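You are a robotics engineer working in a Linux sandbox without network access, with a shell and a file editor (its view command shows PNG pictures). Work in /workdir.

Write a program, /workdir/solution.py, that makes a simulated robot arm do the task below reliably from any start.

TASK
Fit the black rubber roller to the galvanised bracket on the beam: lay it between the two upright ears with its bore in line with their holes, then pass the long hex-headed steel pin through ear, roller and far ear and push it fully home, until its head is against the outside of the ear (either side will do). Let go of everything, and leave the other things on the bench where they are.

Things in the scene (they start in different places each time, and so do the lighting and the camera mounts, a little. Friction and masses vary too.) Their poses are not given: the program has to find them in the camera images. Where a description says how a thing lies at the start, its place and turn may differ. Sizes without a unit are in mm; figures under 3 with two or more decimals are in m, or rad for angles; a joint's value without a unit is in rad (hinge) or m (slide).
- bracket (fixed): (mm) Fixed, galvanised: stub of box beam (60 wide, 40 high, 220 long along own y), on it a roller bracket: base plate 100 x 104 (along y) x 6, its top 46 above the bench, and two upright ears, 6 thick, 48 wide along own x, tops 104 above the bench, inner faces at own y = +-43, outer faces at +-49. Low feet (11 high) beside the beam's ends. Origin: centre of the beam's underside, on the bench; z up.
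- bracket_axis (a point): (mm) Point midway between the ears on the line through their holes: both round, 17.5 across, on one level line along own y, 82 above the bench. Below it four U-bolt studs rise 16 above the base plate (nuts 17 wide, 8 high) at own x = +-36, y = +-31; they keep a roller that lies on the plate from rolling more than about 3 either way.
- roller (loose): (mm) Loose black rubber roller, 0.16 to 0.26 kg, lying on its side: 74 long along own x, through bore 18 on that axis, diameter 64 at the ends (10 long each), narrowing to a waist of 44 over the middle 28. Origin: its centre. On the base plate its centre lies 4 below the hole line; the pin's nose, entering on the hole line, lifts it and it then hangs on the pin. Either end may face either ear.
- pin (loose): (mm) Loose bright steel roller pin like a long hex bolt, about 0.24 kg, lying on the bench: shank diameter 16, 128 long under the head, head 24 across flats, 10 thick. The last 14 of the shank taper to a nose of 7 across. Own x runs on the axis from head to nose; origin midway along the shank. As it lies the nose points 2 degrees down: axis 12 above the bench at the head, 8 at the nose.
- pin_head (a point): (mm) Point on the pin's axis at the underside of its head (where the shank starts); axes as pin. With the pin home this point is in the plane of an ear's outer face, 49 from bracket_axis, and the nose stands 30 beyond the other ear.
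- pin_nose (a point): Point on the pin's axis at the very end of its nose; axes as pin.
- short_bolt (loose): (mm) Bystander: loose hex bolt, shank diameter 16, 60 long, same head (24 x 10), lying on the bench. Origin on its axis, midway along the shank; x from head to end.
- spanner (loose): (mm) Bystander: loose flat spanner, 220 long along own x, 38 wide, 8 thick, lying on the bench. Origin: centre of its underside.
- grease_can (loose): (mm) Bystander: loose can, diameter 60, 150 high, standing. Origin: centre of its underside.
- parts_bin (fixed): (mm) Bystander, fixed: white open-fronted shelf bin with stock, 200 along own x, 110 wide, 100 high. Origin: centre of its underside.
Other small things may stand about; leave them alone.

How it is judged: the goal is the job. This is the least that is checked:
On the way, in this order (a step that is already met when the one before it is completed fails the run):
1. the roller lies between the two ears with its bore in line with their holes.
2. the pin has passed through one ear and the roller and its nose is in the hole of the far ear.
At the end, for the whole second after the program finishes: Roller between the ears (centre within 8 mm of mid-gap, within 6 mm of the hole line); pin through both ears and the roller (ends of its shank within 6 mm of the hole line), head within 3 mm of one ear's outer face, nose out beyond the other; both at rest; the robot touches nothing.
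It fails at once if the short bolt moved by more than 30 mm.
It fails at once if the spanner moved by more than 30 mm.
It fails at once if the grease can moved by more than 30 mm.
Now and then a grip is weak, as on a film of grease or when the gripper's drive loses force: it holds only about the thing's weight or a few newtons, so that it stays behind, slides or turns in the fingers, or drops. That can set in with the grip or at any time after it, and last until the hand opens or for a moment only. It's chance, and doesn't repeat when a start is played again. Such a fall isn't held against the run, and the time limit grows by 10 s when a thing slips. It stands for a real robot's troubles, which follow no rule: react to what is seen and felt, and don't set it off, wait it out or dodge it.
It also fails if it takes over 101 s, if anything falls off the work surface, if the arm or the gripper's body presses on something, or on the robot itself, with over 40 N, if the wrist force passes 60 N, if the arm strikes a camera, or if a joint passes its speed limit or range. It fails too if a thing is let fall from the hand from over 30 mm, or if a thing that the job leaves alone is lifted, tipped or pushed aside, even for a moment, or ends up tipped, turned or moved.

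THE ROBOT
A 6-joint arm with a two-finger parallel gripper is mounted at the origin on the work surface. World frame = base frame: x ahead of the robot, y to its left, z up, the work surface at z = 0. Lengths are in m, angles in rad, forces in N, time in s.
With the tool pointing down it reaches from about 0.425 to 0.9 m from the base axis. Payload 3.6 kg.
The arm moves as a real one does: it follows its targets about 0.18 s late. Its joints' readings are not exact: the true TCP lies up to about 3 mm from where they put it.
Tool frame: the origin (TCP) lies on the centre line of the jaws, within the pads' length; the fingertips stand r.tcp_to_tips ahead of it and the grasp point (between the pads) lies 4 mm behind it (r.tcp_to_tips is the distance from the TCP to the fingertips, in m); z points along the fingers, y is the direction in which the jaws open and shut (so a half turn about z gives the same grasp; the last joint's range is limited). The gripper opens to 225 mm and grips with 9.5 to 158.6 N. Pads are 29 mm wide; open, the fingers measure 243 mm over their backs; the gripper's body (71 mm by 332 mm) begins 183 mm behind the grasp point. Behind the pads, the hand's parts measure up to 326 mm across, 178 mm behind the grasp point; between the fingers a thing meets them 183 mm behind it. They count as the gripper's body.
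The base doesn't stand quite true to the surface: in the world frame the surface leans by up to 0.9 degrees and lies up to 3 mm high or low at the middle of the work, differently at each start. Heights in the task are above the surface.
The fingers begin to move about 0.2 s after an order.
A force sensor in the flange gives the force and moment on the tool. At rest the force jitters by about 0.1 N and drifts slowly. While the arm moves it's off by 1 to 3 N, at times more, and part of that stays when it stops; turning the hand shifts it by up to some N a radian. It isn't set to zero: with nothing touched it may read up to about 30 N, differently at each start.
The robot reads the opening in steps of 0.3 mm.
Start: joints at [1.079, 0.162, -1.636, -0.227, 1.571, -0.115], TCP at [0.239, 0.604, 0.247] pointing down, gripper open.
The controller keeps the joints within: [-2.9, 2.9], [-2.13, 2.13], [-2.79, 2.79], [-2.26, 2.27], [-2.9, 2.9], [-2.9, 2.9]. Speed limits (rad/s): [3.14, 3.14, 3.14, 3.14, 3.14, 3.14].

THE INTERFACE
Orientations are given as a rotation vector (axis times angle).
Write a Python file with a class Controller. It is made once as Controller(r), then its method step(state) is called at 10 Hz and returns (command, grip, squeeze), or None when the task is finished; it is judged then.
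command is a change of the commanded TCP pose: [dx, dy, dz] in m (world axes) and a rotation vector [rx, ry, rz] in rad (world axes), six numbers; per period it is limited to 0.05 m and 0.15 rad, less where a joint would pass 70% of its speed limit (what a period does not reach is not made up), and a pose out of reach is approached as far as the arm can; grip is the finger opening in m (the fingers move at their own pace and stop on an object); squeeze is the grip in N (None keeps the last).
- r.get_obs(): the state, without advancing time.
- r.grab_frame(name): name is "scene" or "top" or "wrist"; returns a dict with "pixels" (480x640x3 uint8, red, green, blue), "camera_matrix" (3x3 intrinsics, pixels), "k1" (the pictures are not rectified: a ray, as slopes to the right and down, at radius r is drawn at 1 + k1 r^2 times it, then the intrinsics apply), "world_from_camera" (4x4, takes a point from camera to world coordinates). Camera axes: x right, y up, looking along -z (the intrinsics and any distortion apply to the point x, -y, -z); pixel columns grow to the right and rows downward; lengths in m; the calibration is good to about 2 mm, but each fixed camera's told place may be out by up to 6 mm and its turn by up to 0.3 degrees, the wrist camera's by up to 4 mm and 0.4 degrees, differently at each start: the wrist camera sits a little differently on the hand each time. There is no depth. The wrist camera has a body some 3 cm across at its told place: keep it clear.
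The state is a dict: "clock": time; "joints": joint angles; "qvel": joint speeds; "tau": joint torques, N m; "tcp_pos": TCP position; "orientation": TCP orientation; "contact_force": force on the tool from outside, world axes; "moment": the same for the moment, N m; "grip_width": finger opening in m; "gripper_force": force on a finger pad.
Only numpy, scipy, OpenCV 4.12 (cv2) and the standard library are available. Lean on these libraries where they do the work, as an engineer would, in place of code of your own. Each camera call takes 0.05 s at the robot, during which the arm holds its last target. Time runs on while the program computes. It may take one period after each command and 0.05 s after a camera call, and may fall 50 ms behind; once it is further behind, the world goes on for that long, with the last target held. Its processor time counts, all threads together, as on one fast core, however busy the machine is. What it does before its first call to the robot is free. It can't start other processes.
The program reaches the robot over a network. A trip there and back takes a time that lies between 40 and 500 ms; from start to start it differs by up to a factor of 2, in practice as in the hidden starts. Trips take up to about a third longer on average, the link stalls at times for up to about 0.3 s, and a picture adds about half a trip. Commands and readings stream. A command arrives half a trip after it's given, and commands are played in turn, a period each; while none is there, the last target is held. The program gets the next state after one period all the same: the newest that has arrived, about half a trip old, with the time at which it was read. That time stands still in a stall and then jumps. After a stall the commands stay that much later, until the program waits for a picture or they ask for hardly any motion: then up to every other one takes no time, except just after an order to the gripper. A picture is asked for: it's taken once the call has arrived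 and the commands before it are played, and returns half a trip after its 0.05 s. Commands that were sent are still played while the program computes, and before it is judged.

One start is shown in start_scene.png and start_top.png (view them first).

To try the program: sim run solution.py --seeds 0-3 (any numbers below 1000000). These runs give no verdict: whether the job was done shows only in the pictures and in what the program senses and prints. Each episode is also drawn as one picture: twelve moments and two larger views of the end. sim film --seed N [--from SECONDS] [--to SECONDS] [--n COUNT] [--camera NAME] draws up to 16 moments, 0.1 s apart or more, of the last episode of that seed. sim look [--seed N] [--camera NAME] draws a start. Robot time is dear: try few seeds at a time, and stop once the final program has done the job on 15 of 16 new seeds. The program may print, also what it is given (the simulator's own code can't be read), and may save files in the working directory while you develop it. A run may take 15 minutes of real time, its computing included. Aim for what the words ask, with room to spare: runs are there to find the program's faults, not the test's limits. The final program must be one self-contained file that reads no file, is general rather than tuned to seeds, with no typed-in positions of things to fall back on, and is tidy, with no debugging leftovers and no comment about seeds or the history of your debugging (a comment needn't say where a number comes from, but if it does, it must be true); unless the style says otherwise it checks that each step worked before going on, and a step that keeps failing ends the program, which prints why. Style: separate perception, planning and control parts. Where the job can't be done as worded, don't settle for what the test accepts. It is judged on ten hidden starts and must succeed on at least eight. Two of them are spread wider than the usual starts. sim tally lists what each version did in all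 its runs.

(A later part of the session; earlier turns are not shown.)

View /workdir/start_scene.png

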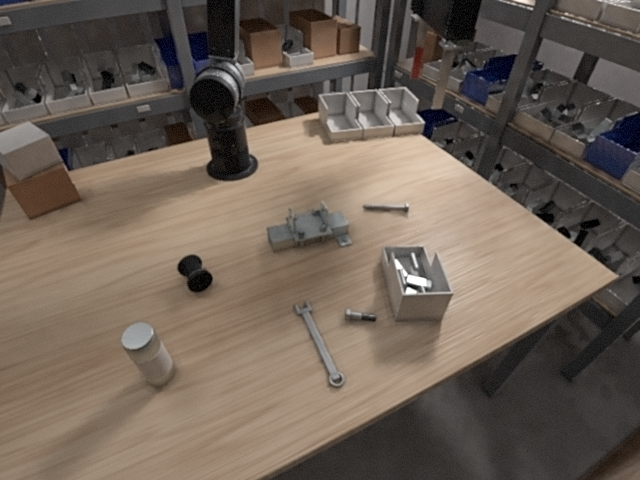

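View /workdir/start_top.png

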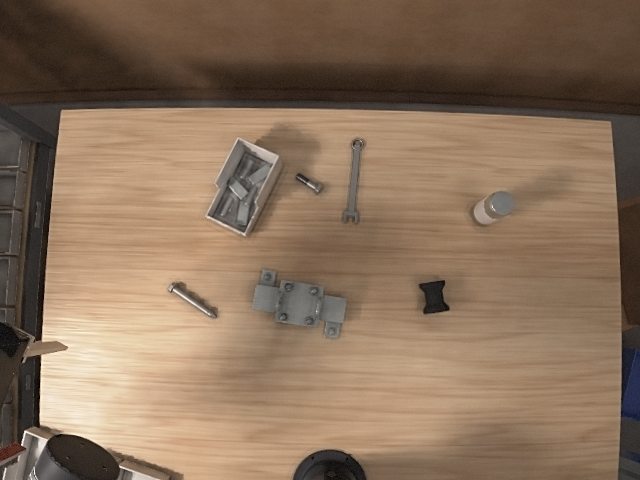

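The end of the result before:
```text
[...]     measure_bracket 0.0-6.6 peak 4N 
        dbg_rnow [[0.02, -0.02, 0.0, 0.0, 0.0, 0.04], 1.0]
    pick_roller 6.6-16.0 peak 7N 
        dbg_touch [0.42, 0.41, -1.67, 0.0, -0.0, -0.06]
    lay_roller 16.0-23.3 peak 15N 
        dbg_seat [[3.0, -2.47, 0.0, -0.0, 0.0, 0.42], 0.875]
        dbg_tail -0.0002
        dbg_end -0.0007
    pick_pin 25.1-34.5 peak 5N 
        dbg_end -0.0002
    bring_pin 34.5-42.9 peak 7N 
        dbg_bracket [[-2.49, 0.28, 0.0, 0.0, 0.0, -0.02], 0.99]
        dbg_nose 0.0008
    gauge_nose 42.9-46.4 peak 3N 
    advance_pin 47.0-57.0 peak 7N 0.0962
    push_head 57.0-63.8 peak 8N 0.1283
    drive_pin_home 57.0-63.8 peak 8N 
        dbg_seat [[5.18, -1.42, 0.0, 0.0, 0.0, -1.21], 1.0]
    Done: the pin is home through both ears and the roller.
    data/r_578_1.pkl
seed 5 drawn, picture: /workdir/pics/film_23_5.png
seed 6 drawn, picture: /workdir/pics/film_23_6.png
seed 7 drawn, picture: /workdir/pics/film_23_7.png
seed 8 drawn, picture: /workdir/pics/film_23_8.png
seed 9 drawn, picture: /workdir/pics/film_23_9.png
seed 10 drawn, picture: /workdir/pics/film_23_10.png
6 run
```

```bash
cd /workdir; python3 vs.py data/r_626_50.pkl 32.5 35.2; echo; python3 vs.py data/r_623_41.pkl 35.5 37.8; echo; python3 vs.py data/r_626_50.pkl 53.2 59 h | awk 'NR%2==0'; python3 vf.py "[6,7,8,9,10,11,12,13,14,15,16,17]" data/r_626_50.pkl; cp m.png m2.png;  python3 vf.py "[7,8,9,10,11,12,13,14]" data/r_655_125.pkl
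```

View /workdir/m2.png

View /workdir/m.png

```text
32.52 [428.1 447.1  37.7] [  0.1  -0.2 -21.8] [0. 0. 0.] w 42.1/42 gf 0.0/100
32.62 [428.  447.1  31.6] [  0.1  -0.2 -17.4] [-0.2 -1.6  0.2] w 42.1/42 gf 0.0/100
32.73 [428.  447.1  24.7] [  0.1  -0.2 -10.4] [ 0.8 -0.8  0.1] w 42.1/42 gf 0.0/100
32.83 [428.4 446.5  19.5] [-0.3  0.4 -5.2] [ 0.7 -1.2 -1. ] w 42.1/42 gf 0.0/100
32.92 [428.7 446.1  16.2] [-0.6  0.8 -1.9] [ 0.6 -0.8 -0.1] w 42.1/42 gf 0.0/100
33.02 [428.7 446.2  14.9] [-0.5  0.6 -0.6] [ 0.6 -0.7  0.5] w 42.1/42 gf 0.0/100
33.12 [428.5 446.6  14.5] [-0.4  0.3 -0.2] [ 0.4 -1.   0.5] w 42.1/42 gf 0.0/100
33.23 [428.3 446.8  14.4] [-0.2  0.1 -0.1] [ 0.8 -0.8  0.7] w 42.1/42 gf 0.0/100
33.33 [428.2 446.9  14.3] [-0.1 -0.  -0.1] [ 1.  -1.   0.6] w 42.1/0 gf 0.0/70
33.42 [428.1 446.9  14.3] [ 0.  -0.1 -0. ] [ 1.  -1.   0.7] w 42.1/0 gf 0.0/70
33.52 [428.1 447.   14.3] [ 0.1 -0.1 -0. ] [ 0.9 -0.9  0.7] w 42.1/0 gf 0.0/70
33.62 [428.1 446.9  14.3] [ 0.1 -0.   0. ] [ 0.9 -0.9  0.6] w 42.1/0 gf 0.0/70
33.73 [428.  446.9  14.2] [ 0.1 -0.1  0. ] [ 0.5 -0.8  1.1] w 36.6/0 gf 0.0/70
33.83 [428.1 446.9  14.3] [ 0.1 -0.   0. ] [ 0.6 -0.7  1.1] w 24.1/0 gf 0.0/70
33.92 [428.  447.   14.3] [ 0.1 -0.1  0. ] [ 1.2 -0.6 -0.5] w 15.0/0 gf 70.0/70
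34.02 [428.  446.9  14.3] [ 0.1 -0.1  2.3] [ 0.9 -0.8  0.1] w 15.0/0 gf 70.0/70
34.11 [428.  446.9  14.2] [ 0.1 -0.1  7.8] [ 0.8 -0.8  0.2] w 15.5/0 gf 24.6/70
34.22 [428.  446.9  14.2] [ 0.1 -0.  15.1] [ 0.6 -1.   0.2] w 15.5/0 gf 21.0/70
34.32 [428.  446.9  14.2] [ 0.1 -0.1 22.3] [ 0.6 -1.1  0.3] w 15.5/0 gf 20.9/70
34.42 [426.6 445.8  14.4] [ 1.5  1.  27.7] [ 1.9 -0.  -2.4] w 15.5/0 gf 20.9/70
34.52 [424.1 443.8  17.6] [ 4.   3.1 26.7] [-0.  -2.2 -3.7] w 15.5/0 gf 20.9/70
34.62 [425.3 444.7  25.9] [ 2.9  2.2 18.4] [ 0.5 -0.5 -1.8] w 15.5/0 gf 20.9/70
34.73 [426.7 445.8  34.2] [ 1.4  1.  10. ] [ 1.1  0.4 -0.9] w 15.5/0 gf 20.9/70
34.83 [427.7 446.6  40.2] [0.4 0.3 4.1] [ 0.5 -1.5  0.4] w 5.0/62 gf 0.0/100
34.91 [427.9 446.8  42.6] [0.2 0.1 1.7] [ 0.9 -0.9  0.6] w 0.8/62 gf 0.0/100
35.02 [427.9 446.8  43.7] [0.2 0.1 0.6] [ 0.6 -0.7 -0.1] w 0.6/62 gf 0.0/100
35.12 [427.9 446.7  43.9] [0.2 0.1 0.4] [ 0.8 -1.2 -0.2] w 0.6/62 gf 0.0/100

35.57 [ 391.4 -399.1   11.9] [ 0.4  0.4 -0.2] [0. 0. 0.] w 42.1/42 gf 0.0/100
35.67 [ 391.6 -399.    11.9] [ 0.1  0.2 -0.1] [ 0.3 -0.2  0.3] w 42.1/42 gf 0.0/100
35.77 [ 391.7 -398.9   11.8] [ 0.1  0.1 -0.1] [ 0.1 -0.1  0.1] w 42.1/0 gf 0.0/70
35.88 [ 391.7 -398.8   11.8] [ 0.  0. -0.] [-0.1  0.1  0.2] w 42.1/0 gf 0.0/70
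35.96 [ 391.7 -398.7   11.7] [ 0. -0.  0.] [-0.1  0.   0.2] w 42.1/0 gf 0.0/70
36.08 [ 391.7 -398.7   11.7] [ 0. -0.  0.] [ 0.1  0.  -0. ] w 42.1/0 gf 0.0/70
36.17 [ 391.7 -398.7   11.7] [ 0. -0.  0.] [-0.3 -0.1  0.3] w 38.2/0 gf 0.0/70
36.27 [ 391.8 -398.8   11.8] [-0.  0. -0.] [-0.4 -0.1  0.3] w 26.3/0 gf 0.0/70
36.38 [ 391.7 -398.7   11.7] [ 0. -0.  0.] [0.5 0.7 1.1] w 15.0/0 gf 70.2/70
36.45 [ 391.7 -398.7   11.7] [ 0.  -0.   2.2] [-0.1 -0.2  1. ] w 15.0/0 gf 70.0/70
36.45 [ 391.7 -398.7   11.7] [ 0.  -0.   7.8] [-0.1 -0.2  1. ] w 15.0/0 gf 70.0/70
36.67 [ 391.7 -398.7   11.7] [ 0. -0. 15.] [0.1 0.1 0.8] w 15.0/0 gf 70.0/70
36.77 [ 391.7 -398.7   11.7] [ 0.  -0.  22.2] [0.1 0.1 0.8] w 15.0/0 gf 70.0/70
36.88 [ 391.7 -398.7   11.7] [ 0.  -0.  27.8] [ 0.1 -0.1  1. ] w 15.0/0 gf 70.0/70
36.95 [ 390.7 -397.5   11.8] [ 1.  -1.3 29.9] [ 0.6 -0.8 -3.2] w 15.0/0 gf 70.0/70
37.08 [ 388.6 -394.6   16.2] [ 3.2 -4.1 25.6] [-0.8  0.8 -3.8] w 15.0/0 gf 70.0/70
37.15 [ 389.4 -395.7   22.5] [ 2.3 -3.  19.3] [-0.4  0.5 -2.2] w 15.0/0 gf 70.0/70
37.27 [ 390.7 -397.5   32. ] [ 1.  -1.3  9.7] [ 0.2  0.2 -1.2] w 15.5/0 gf 19.6/70
37.37 [ 391.3 -398.2   37.6] [ 0.5 -0.6  4.2] [ 0.4 -0.  -1.2] w 15.5/0 gf 19.2/70
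37.48 [ 391.6 -398.6   40.5] [ 0.1 -0.1  1.3] [ 0.6 -0.3 -0.1] w 10.0/62 gf 0.0/100
37.58 [ 391.7 -398.7   41.4] [ 0.1 -0.   0.4] [ 0.2  0.2 -0.5] w 1.1/62 gf 0.0/100
37.67 [ 391.7 -398.7   41.6] [ 0.1 -0.1  0.2] [ 0.4  0.3 -0.5] w 0.6/62 gf 0.0/100
37.77 [ 391.7 -398.7   41.6] [ 0.1 -0.1  0.2] [ 0.4  0.1 -0.7] w 0.6/62 gf 0.0/100

53.38 [-117.2   -5.    33. ] [ -1.1   2.3 -50.9] [ 0.5 -1.3  0.1] w 15.0/0 gf 70.0/70
53.58 [-117.2   -4.9    5.8] [ -1.1   2.2 -32.7] [-2.4  0.   0.1] w 15.0/0 gf 70.0/70
53.77 [-117.3   -4.6  -15.6] [ -1.    1.9 -11.3] [-1.6 -0.8 -1.4] w 15.0/0 gf 70.0/70
53.98 [-118.1   -5.1  -23.5] [-0.2  2.4 -3.3] [-2.1  0.9  9.3] w 15.0/0 gf 70.0/70
54.18 [-118.1   -5.3  -24.4] [-0.1  2.6 -2.4] [-2.1  1.6 11. ] w 15.0/0 gf 70.0/70
54.38 [-118.1   -5.3  -24.6] [-0.2  2.6 -2.3] [-2.2  1.   9.8] w 15.0/0 gf 70.0/70
54.58 [-118.1   -5.3  -24.6] [-0.2  2.6 -2.3] [-2.2  0.8  9.8] w 15.0/0 gf 70.0/70
54.78 [-118.1   -5.3  -24.6] [ 0.  -0.  -0.4] [-2.3  0.8  9.7] w 15.0/0 gf 70.0/70
55.30 [-118.1   -5.3  -24.6] [ 0.   0.  -1.2] [-2.5  0.8  9.9] w 15.0/0 gf 70.0/70
55.50 [-118.2   -5.6  -24.8] [ 0.1  0.3 -1.6] [-1.3  1.6 11. ] w 15.0/0 gf 70.0/70
55.68 [-118.2   -5.5  -25.6] [ 0.   0.2 -1.6] [-2.2  0.7 11. ] w 15.0/0 gf 70.0/70
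55.90 [-118.2   -5.5  -26.2] [ 0.1  0.2 -1.6] [-2.8  0.7 11. ] w 15.0/0 gf 70.0/70
56.10 [-118.2   -5.5  -26.9] [ 0.1  0.2 -1.6] [-2.5  0.7  9.8] w 15.0/0 gf 70.0/70
56.30 [-118.2   -5.5  -27.5] [ 0.1  0.2 -1.6] [-2.4  0.4  9.8] w 15.0/0 gf 70.0/70
56.50 [-118.2   -5.5  -28.2] [ 0.1  0.2 -1.6] [-2.8  0.5  9.7] w 15.0/0 gf 70.0/70
56.70 [-118.2   -5.5  -28.9] [ 0.1  0.2 -1.6] [-2.8  0.3  9.9] w 15.0/0 gf 70.0/70
56.90 [-118.2   -5.6  -29.5] [ 0.   0.3 -1.6] [-2.6  0.3 10.2] w 15.0/0 gf 70.0/70
57.10 [-118.3   -5.6  -30.2] [ 0.1  0.2 -1.6] [-3.   0.4 10.6] w 15.0/0 gf 70.0/70
57.28 [-118.2   -5.6  -30.7] [ 0.1  0.3 -1.6] [-2.8  0.2 10.6] w 15.0/0 gf 70.0/70
57.50 [-118.2   -5.6  -31.4] [ 0.1  0.3 -1.6] [-2.6  0.3 10.6] w 15.0/0 gf 70.0/70
57.70 [-118.3   -5.6  -32. ] [ 0.1  0.3 -1.6] [-2.4  0.1 10.6] w 15.0/0 gf 70.0/70
57.90 [-118.3   -5.7  -32.7] [ 0.1  0.3 -1.6] [-2.7  0.2 10.8] w 15.0/0 gf 70.0/70
58.09 [-118.3   -5.7  -33.3] [ 0.1  0.3 -1.6] [-3.   0.7 11. ] w 15.0/0 gf 70.0/70
58.30 [-118.3   -5.7  -33.9] [ 0.1  0.3 -1.6] [-2.5 -0.1 10.1] w 15.0/0 gf 70.0/70
58.49 [-118.3   -5.7  -34.5] [0.1 0.4 1.5] [-2.7  0.3 10.2] w 15.0/0 gf 70.0/70
58.69 [-118.3   -5.7  -35.1] [ 0.2  0.5 21.2] [-3.2 -0.1 10.7] w 15.0/0 gf 70.0/70
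58.90 [-118.1   -5.1  -35.2] [ 0.2 -0.  54.1] [-2.  -2.6  9.9] w 15.0/0 gf 70.0/70
[(0, 'measure_bracket', 5.4), (1, 'measure_bracket', 7.4), (2, 'pick_roller', 11.2), (3, 'pick_roller', 13.4), (4, 'lay_roller', 26.2), (5, 'pick_pin', 29.6), (6, 'pick_pin', 31.8), (7, 'find_again', 38.0), (8, 'pick_pin', 39.9), (9, 'pick_pin', 42.0), (10, 'pick_pin', 46.0), (11, 'bring_pin', 51.5), (12, 'gauge_nose', 55.1), (13, 'pick_pin', 71.5), (14, 'pick_pin', 73.6), (15, 'pick_pin', 77.2), (16, 'bring_pin', 82.5), (17, 'gauge_nose', 85.6), (18, 'push_head', 109.2)]
[(0, 'measure_bracket', 5.3), (1, 'measure_bracket', 7.2), (2, 'pick_roller', 13.1), (3, 'pick_roller', 15.2), (4, 'lay_roller', 30.0), (5, 'pick_pin', 32.8), (6, 'pick_pin', 35.2), (7, 'pick_pin', 39.2), (8, 'bring_pin', 44.3), (9, 'pick_pin', 56.4), (10, 'pick_pin', 58.6), (11, 'pick_pin', 62.4), (12, 'bring_pin', 67.4), (13, 'gauge_nose', 70.8), (14, 'push_head', 95.1)]
```

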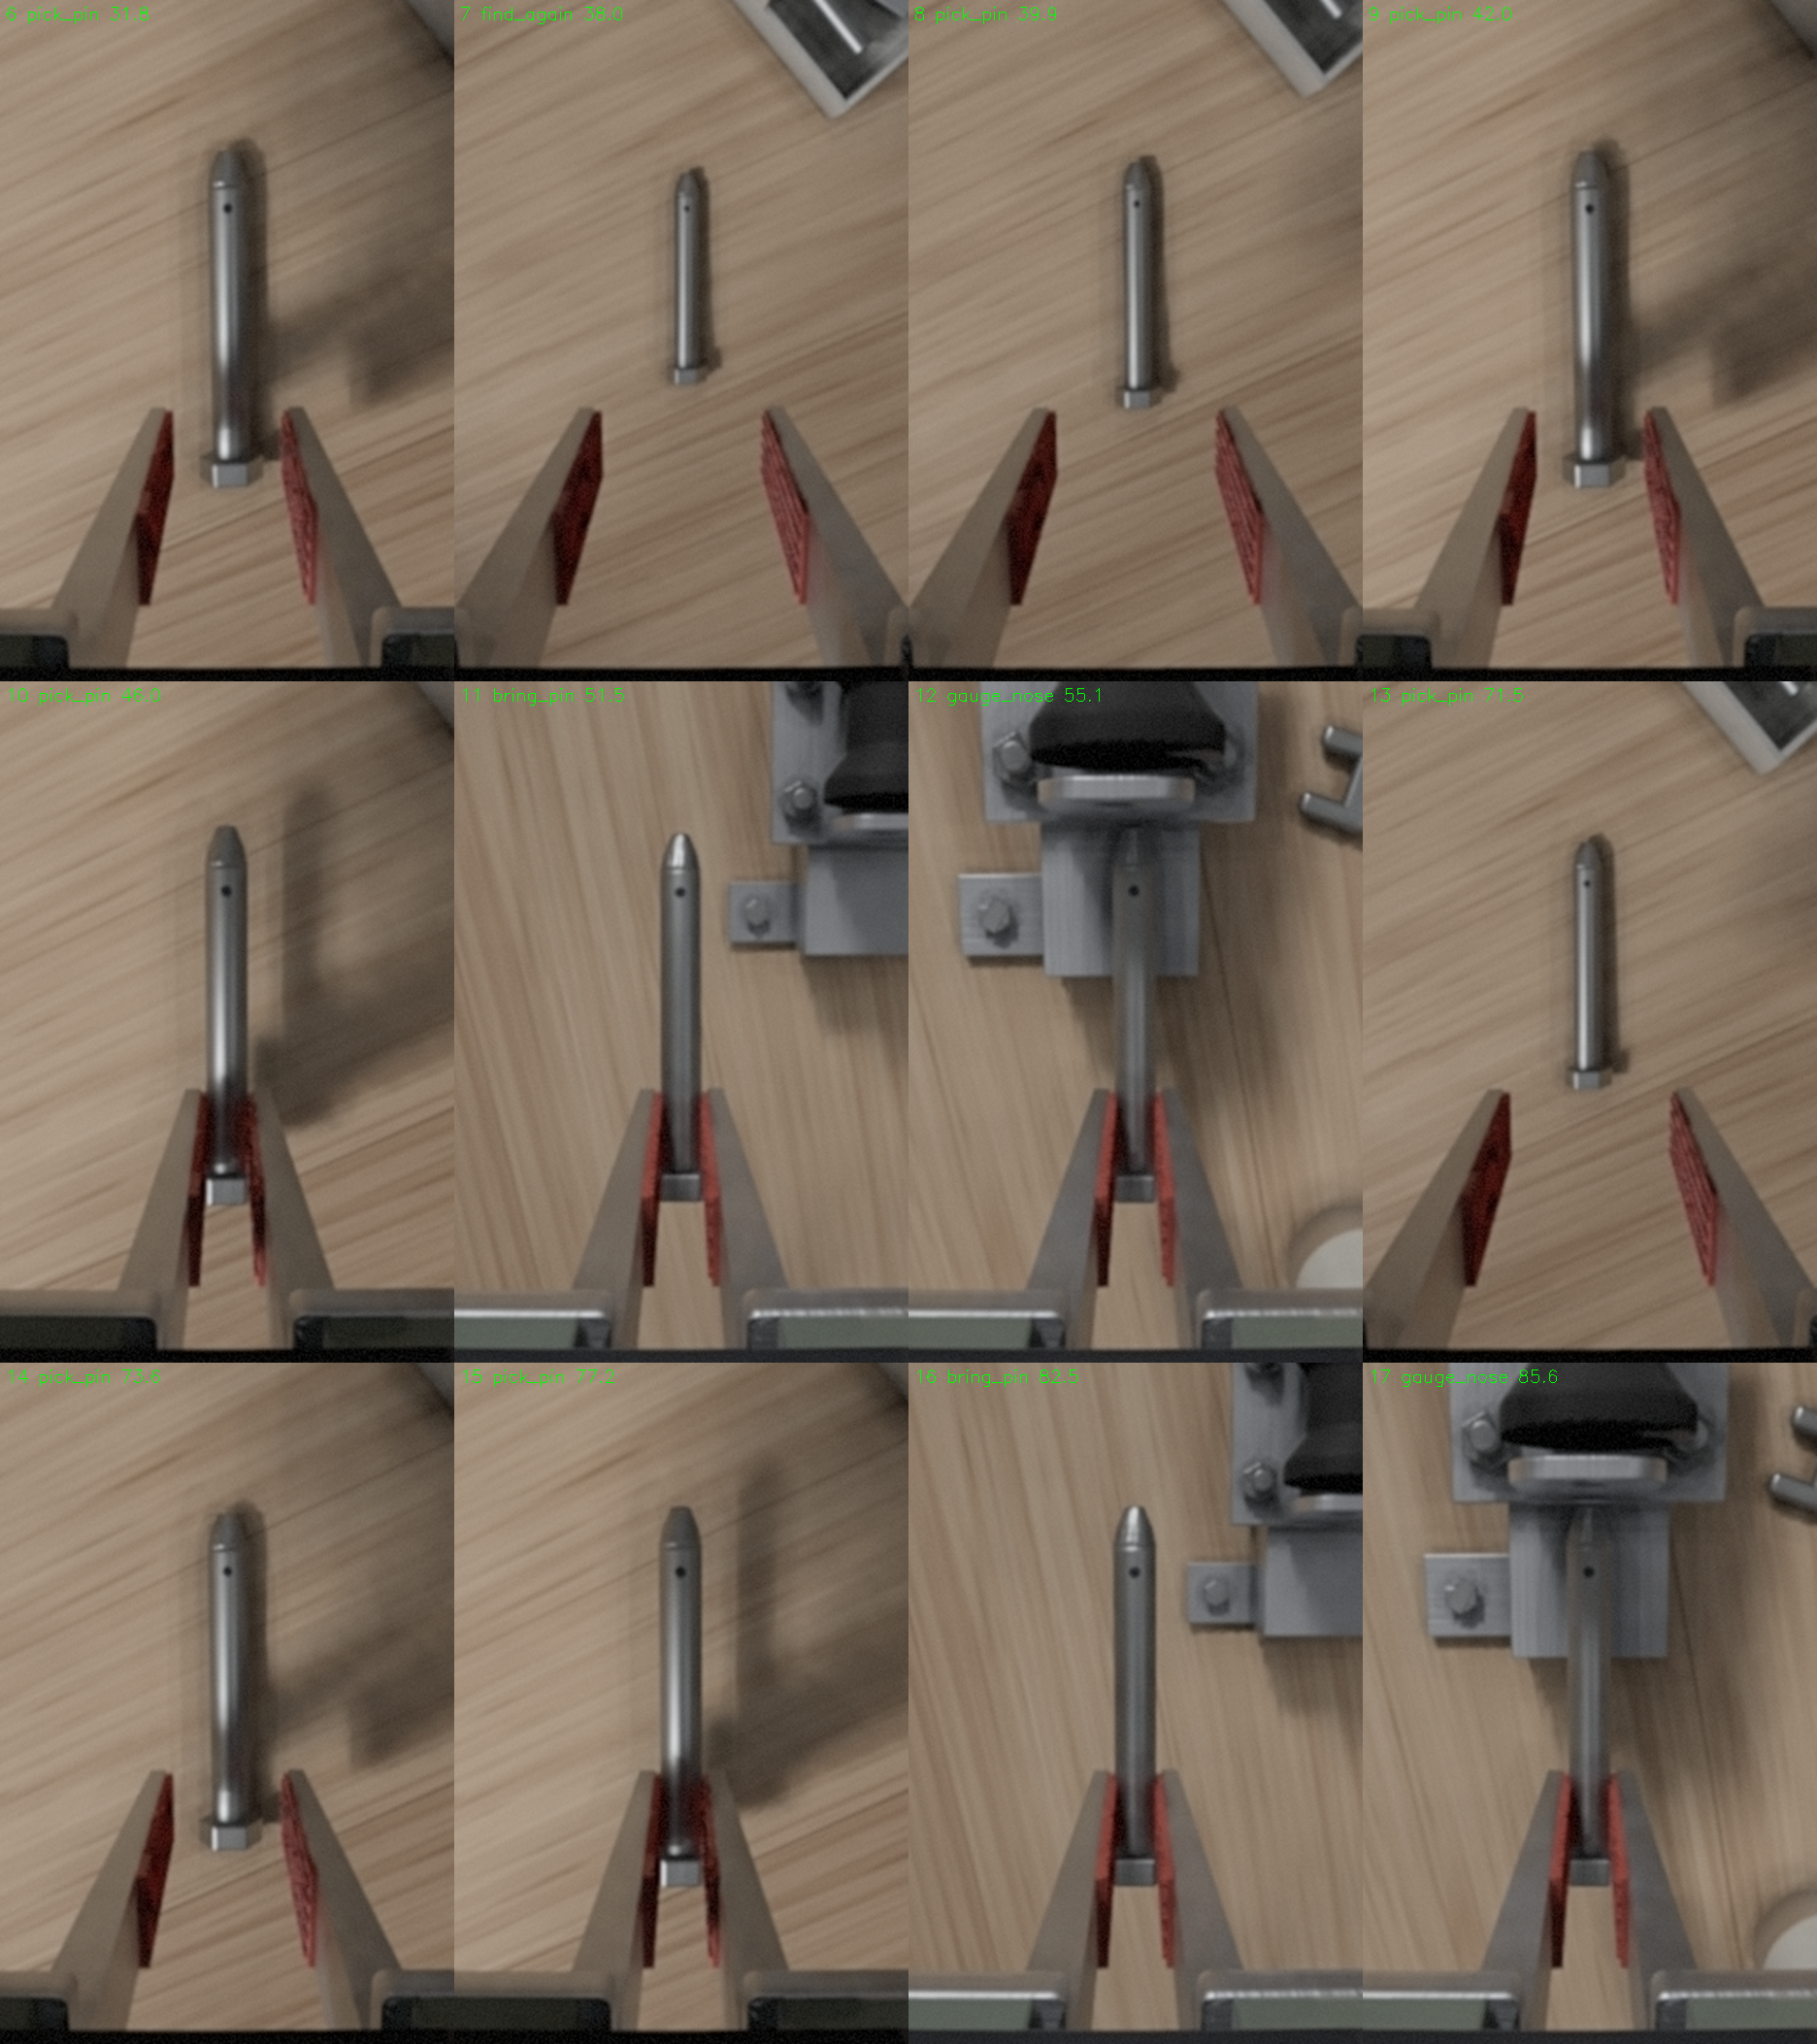

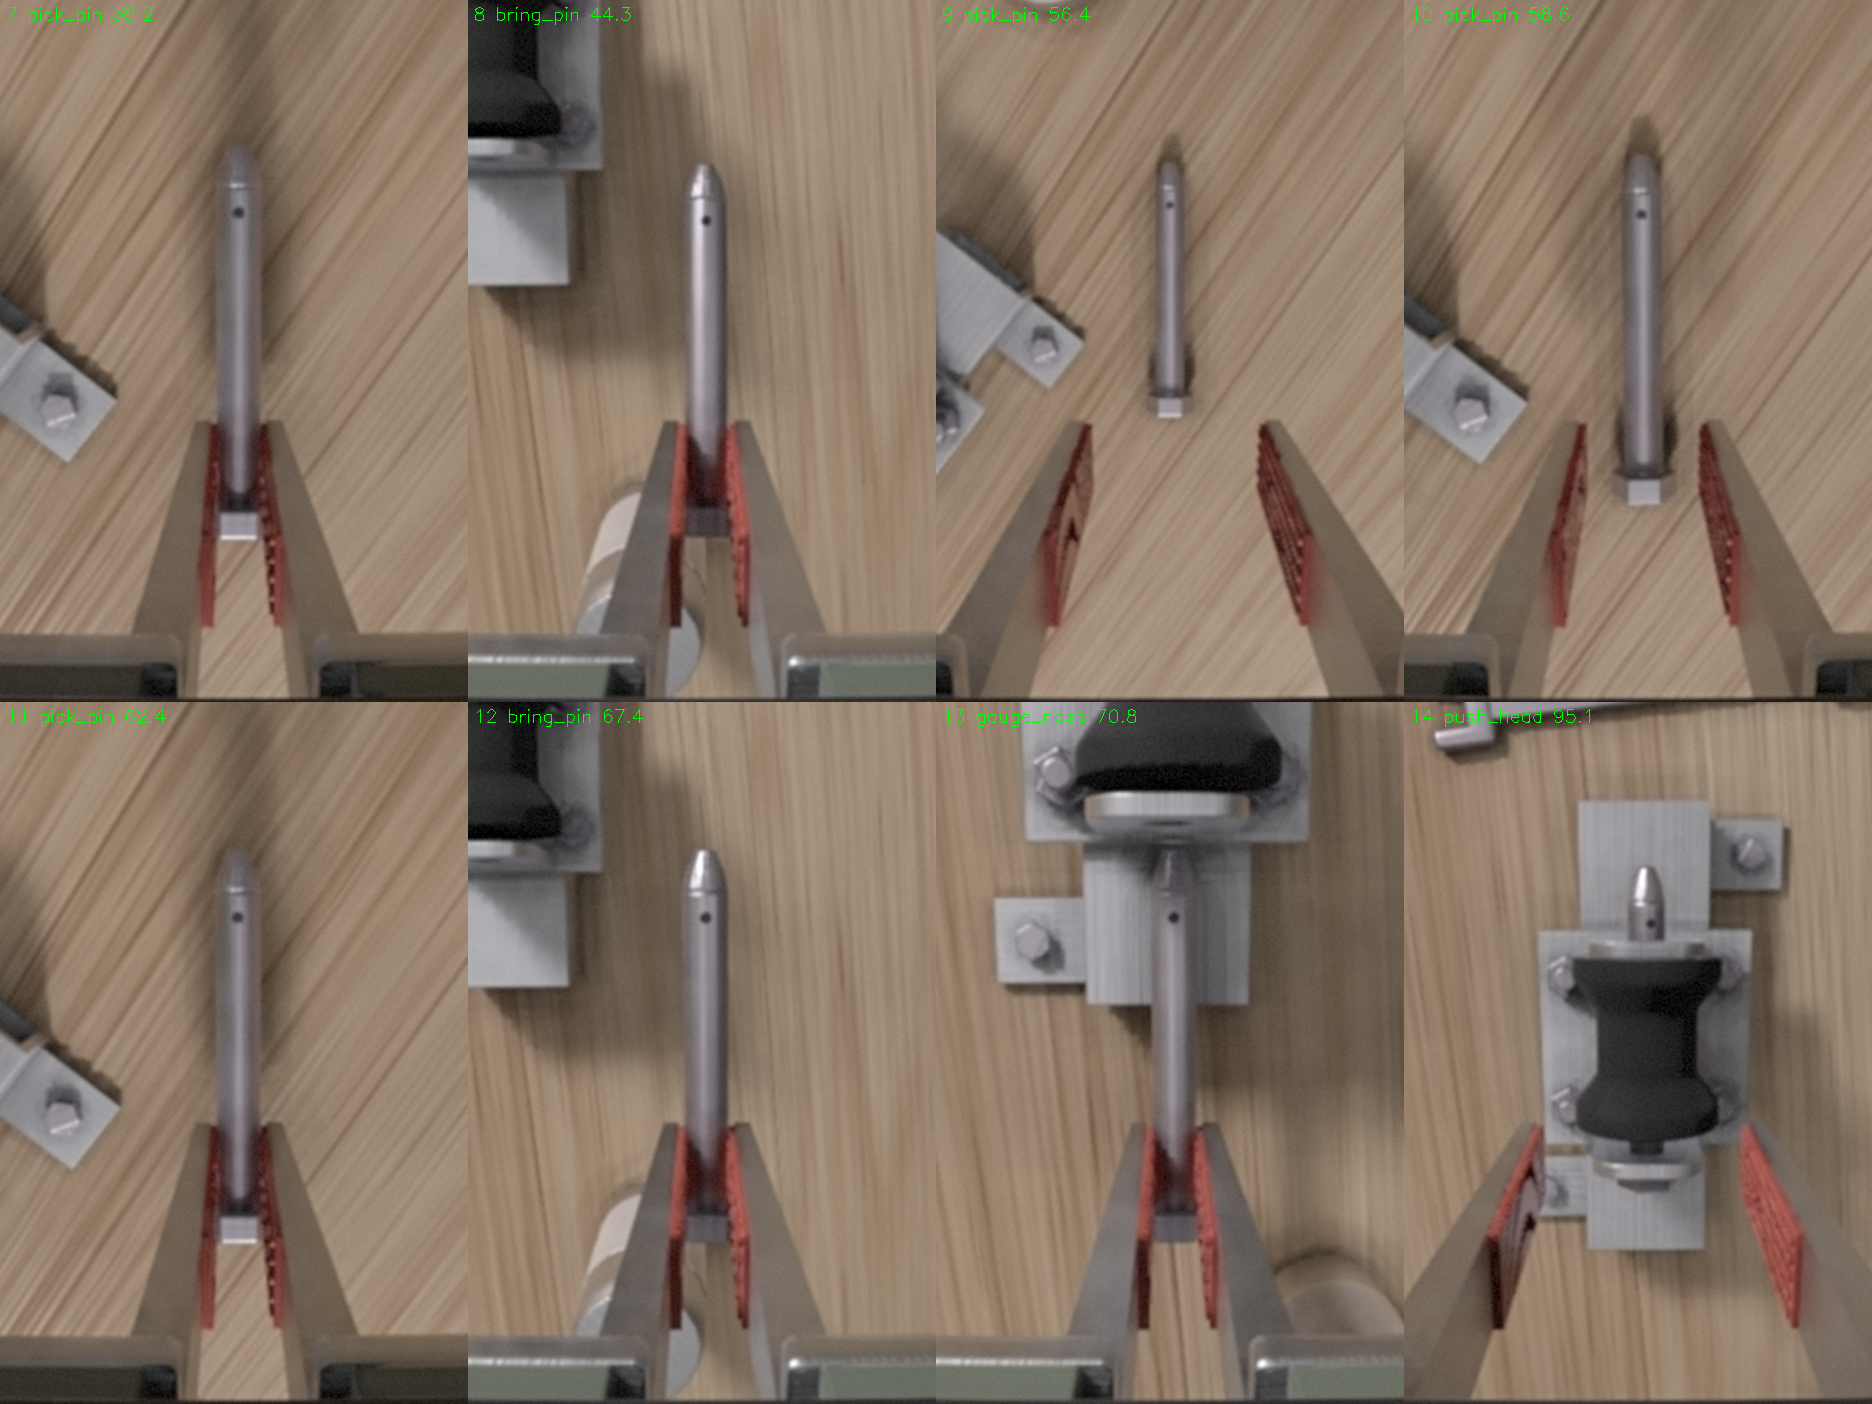

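```bash
cd /workdir; cat > gf.py <<'E'
import pickle,glob,os,sys,numpy as np
for n in sys.argv[1:]:
    L=pickle.load(open(n,'rb')); S=L['states']; out=[]; t0=None
    for i,(s,T,op,sq) in enumerate(S):
        held=op==0 and s['grip_width']>.01 and i>2 and abs(s['grip_width']-S[i-1][0]['grip_width'])<.002 and s['gripper_force']>1
        if held and t0 is None: t0=s['clock']; seg=[]
        if held: seg.append((s['clock'],s['gripper_force'],s['grip_width']))
        elif t0 is not None and (op>0 or s['grip_width']<.01):
            g=np.array(seg); low=g[g[:,1]<.6*g[:,1].max()]
            out.append('w%.0f %.1f-%.1f gf %.0f..%.0f'%(g[0,2]*1e3,t0,s['clock'],g[:,1].min(),g[:,1].max())+(' LOW +%.1f..+%.1f'%(low[0,0]-t0,low[-1,0]-t0) if len(low) else '')); t0=None
    print(n,' | '.join(out))
E
python3 gf.py $(ls -tr data/r_*); python3 vs.py data/r_655_125.pkl 15 28.5 | awk 'NR%4==0'
```

```text
data/r_645_74.pkl w43 13.9-22.1 gf 52..97 LOW +5.2..+8.0
data/r_646_74.pkl w43 14.7-23.0 gf 86..86
data/r_645_75.pkl w43 14.5-22.6 gf 79..80
data/r_621_39.pkl w43 15.2-23.6 gf 82..82 | w15 49.2-73.5 gf 40..40
data/r_599_67.pkl w43 15.3-23.0 gf 76..76 | w15 33.7-56.0 gf 70..70
data/r_643_75.pkl w43 14.5-23.1 gf 90..91 | w15 35.3-55.7 gf 70..70
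data/r_513_116.pkl w43 15.4-23.4 gf 75..76 | w15 35.8-59.0 gf 70..70
data/r_660_37.pkl w43 14.5-22.7 gf 94..94 | w15 36.0-60.4 gf 70..70
data/r_432_166.pkl w43 13.1-23.5 gf 101..101 | w15 34.5-58.2 gf 70..70
data/r_655_125.pkl w43 17.3-27.5 gf 100..100 | w15 37.6-53.1 gf 25..70 LOW +3.7..+3.7 | w15 60.9-84.4 gf 70..70
data/r_626_50.pkl w43 15.6-23.9 gf 46..94 LOW +0.2..+8.2 | w15 34.0-34.8 gf 21..70 LOW +0.1..+0.7 | w15 44.5-67.9 gf 32..70 LOW +3.3..+3.3 | w15 75.8-98.8 gf 70..70
data/r_578_1.pkl w43 14.7-22.6 gf 97..97 | w15 33.2-57.0 gf 70..70
data/r_623_41.pkl w43 15.9-25.2 gf 109..109 | w15 36.5-37.5 gf 19..70 LOW +0.8..+0.9 | w15 47.1-73.5 gf 70..70
15.72 [641.6 265.2  83.9] [ -0.4   0.2 -38.1] [0.4 0.3 0.9] w 62.0/62 gf 0.0/100
16.12 [641.4 264.5  48.6] [ -0.1   0.8 -21.9] [-0.5 -0.3  0.8] w 62.0/62 gf 0.0/100
16.55 [641.6 264.4  27.2] [-0.3  0.9 -0.5] [ 0.5 -0.3 -0.2] w 62.0/62 gf 0.0/100
16.94 [641.6 264.3  26.7] [-0.3  1.  -0. ] [ 0.3 -0.3 -0.3] w 62.0/0 gf 0.0/40
17.34 [641.7 264.5  26.8] [-0.4  0.8  2.8] [ 0.8 -0.  -0.2] w 43.2/0 gf 100.1/40
17.74 [639.5 264.2  26.8] [ 1.8  1.1 55.4] [ 1.5 -0.2 -2.5] w 43.2/0 gf 100.0/40
18.15 [638.9 264.2  75.8] [ 2.4  1.1 81.2] [ 1.1 -1.5 -4.5] w 43.2/0 gf 100.1/40
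18.54 [639.8 264.5 147.1] [ 1.4  0.8 47.9] [-0.2  0.6 -3.1] w 43.2/0 gf 100.1/40
18.93 [640.6 264.7 190. ] [  4.4 -10.6   5. ] [-0.5  0.4 -1.4] w 43.2/0 gf 100.1/40
19.35 [645.3 253.9 194.9] [  9.1 -30.4   0.1] [ 0.6  0.3 -2.8] w 43.2/0 gf 100.1/40
19.73 [655.5 227.2 197.6] [  9.8 -49.1  -2.6] [ 2.4  1.1 -1.6] w 43.2/0 gf 100.0/40
20.13 [667.  182.6 198.8] [  7.3 -60.   -3.8] [ 4.8 -0.4 -1.1] w 43.2/0 gf 100.0/40
20.54 [674.5 136.9 198.3] [  4.4 -74.4  -3.3] [ 4.5 -0.6 -1.3] w 43.2/0 gf 100.1/40
20.94 [680.1  82.7 198.3] [ -1.8 -79.7  -3.3] [ 6.5 -3.1 -1.9] w 43.2/0 gf 100.0/40
21.35 [682.   21.4 198.8] [ -8.8 -71.6  -3.8] [ 5.4 -4.3 -2.9] w 43.2/0 gf 100.0/40
21.75 [679.2 -34.7 199.5] [-13.1 -57.4  -4.5] [ 3.  -8.7 -1.2] w 43.2/0 gf 100.0/40
22.14 [673.4 -80.5 200. ] [-12.9 -37.6  -5. ] [  2.9 -10.2  -2.5] w 43.2/0 gf 100.1/40
22.54 [ 667.  -112.7  200.2] [ -8.1 -11.7  -7.4] [ 0.9 -8.6 -2.3] w 43.2/0 gf 100.1/40
22.93 [ 660.7 -124.5  196.4] [ -1.8   0.1 -42.8] [ 0.8 -9.1 -2.1] w 43.2/0 gf 100.1/40
23.35 [ 659.1 -124.7  169.5] [ -0.2   0.3 -67.3] [-0.1 -9.  -2. ] w 43.2/0 gf 100.1/40
23.73 [ 659.  -124.7  119.4] [ -0.    0.2 -34.5] [  0.  -10.1  -2.4] w 43.2/0 gf 100.1/40
24.15 [ 659.1 -124.7   86.8] [-0.1  0.3 -1.9] [ 0.7 -9.5 -2.8] w 43.2/0 gf 100.1/40
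24.54 [ 659.4 -124.8   85.1] [-0.4  0.3 -1.3] [ 0.7 -9.4 -2.2] w 43.2/0 gf 100.1/40
24.93 [ 659.3 -124.8   83.8] [-0.3  0.4 -2.4] [ 1.1 -9.8 -2.1] w 43.2/0 gf 100.1/40
25.35 [ 659.2 -125.    81.4] [-0.2  0.6 -2.3] [ 0.6 -9.2 -1.9] w 43.2/0 gf 100.1/40
25.72 [ 659.2 -125.1   79.4] [-0.2  0.6 -2.4] [ 0.8 -9.3 -2.4] w 43.2/0 gf 100.1/40
26.14 [ 659.2 -125.1   77. ] [-0.2  0.6 -2.3] [ 0.7 -9.6 -2.3] w 43.2/0 gf 100.1/40
26.55 [ 659.2 -125.    74.7] [-0.2  0.6 -1.1] [ 0.4 -9.3 -2.1] w 43.2/0 gf 100.1/40
26.93 [ 659.2 -125.1   73.7] [-0.2  0.6 -1.4] [ 0.6 -9.2 -2.2] w 43.2/0 gf 100.1/40
27.34 [ 659.2 -125.1   72.3] [-0.2  0.6 -1.4] [ 0.8 -9.7 -1.8] w 43.2/0 gf 100.1/40
27.74 [ 659.6 -125.3   71.6] [-0.6  0.9  0.2] [-3.1 -7.2  6. ] w 42.9/74 gf 155.4/100
28.15 [ 659.3 -125.3   71.3] [-0.3  0.8  0.5] [ 0.6 -9.1 -0.4] w 70.1/74 gf 0.0/100
```

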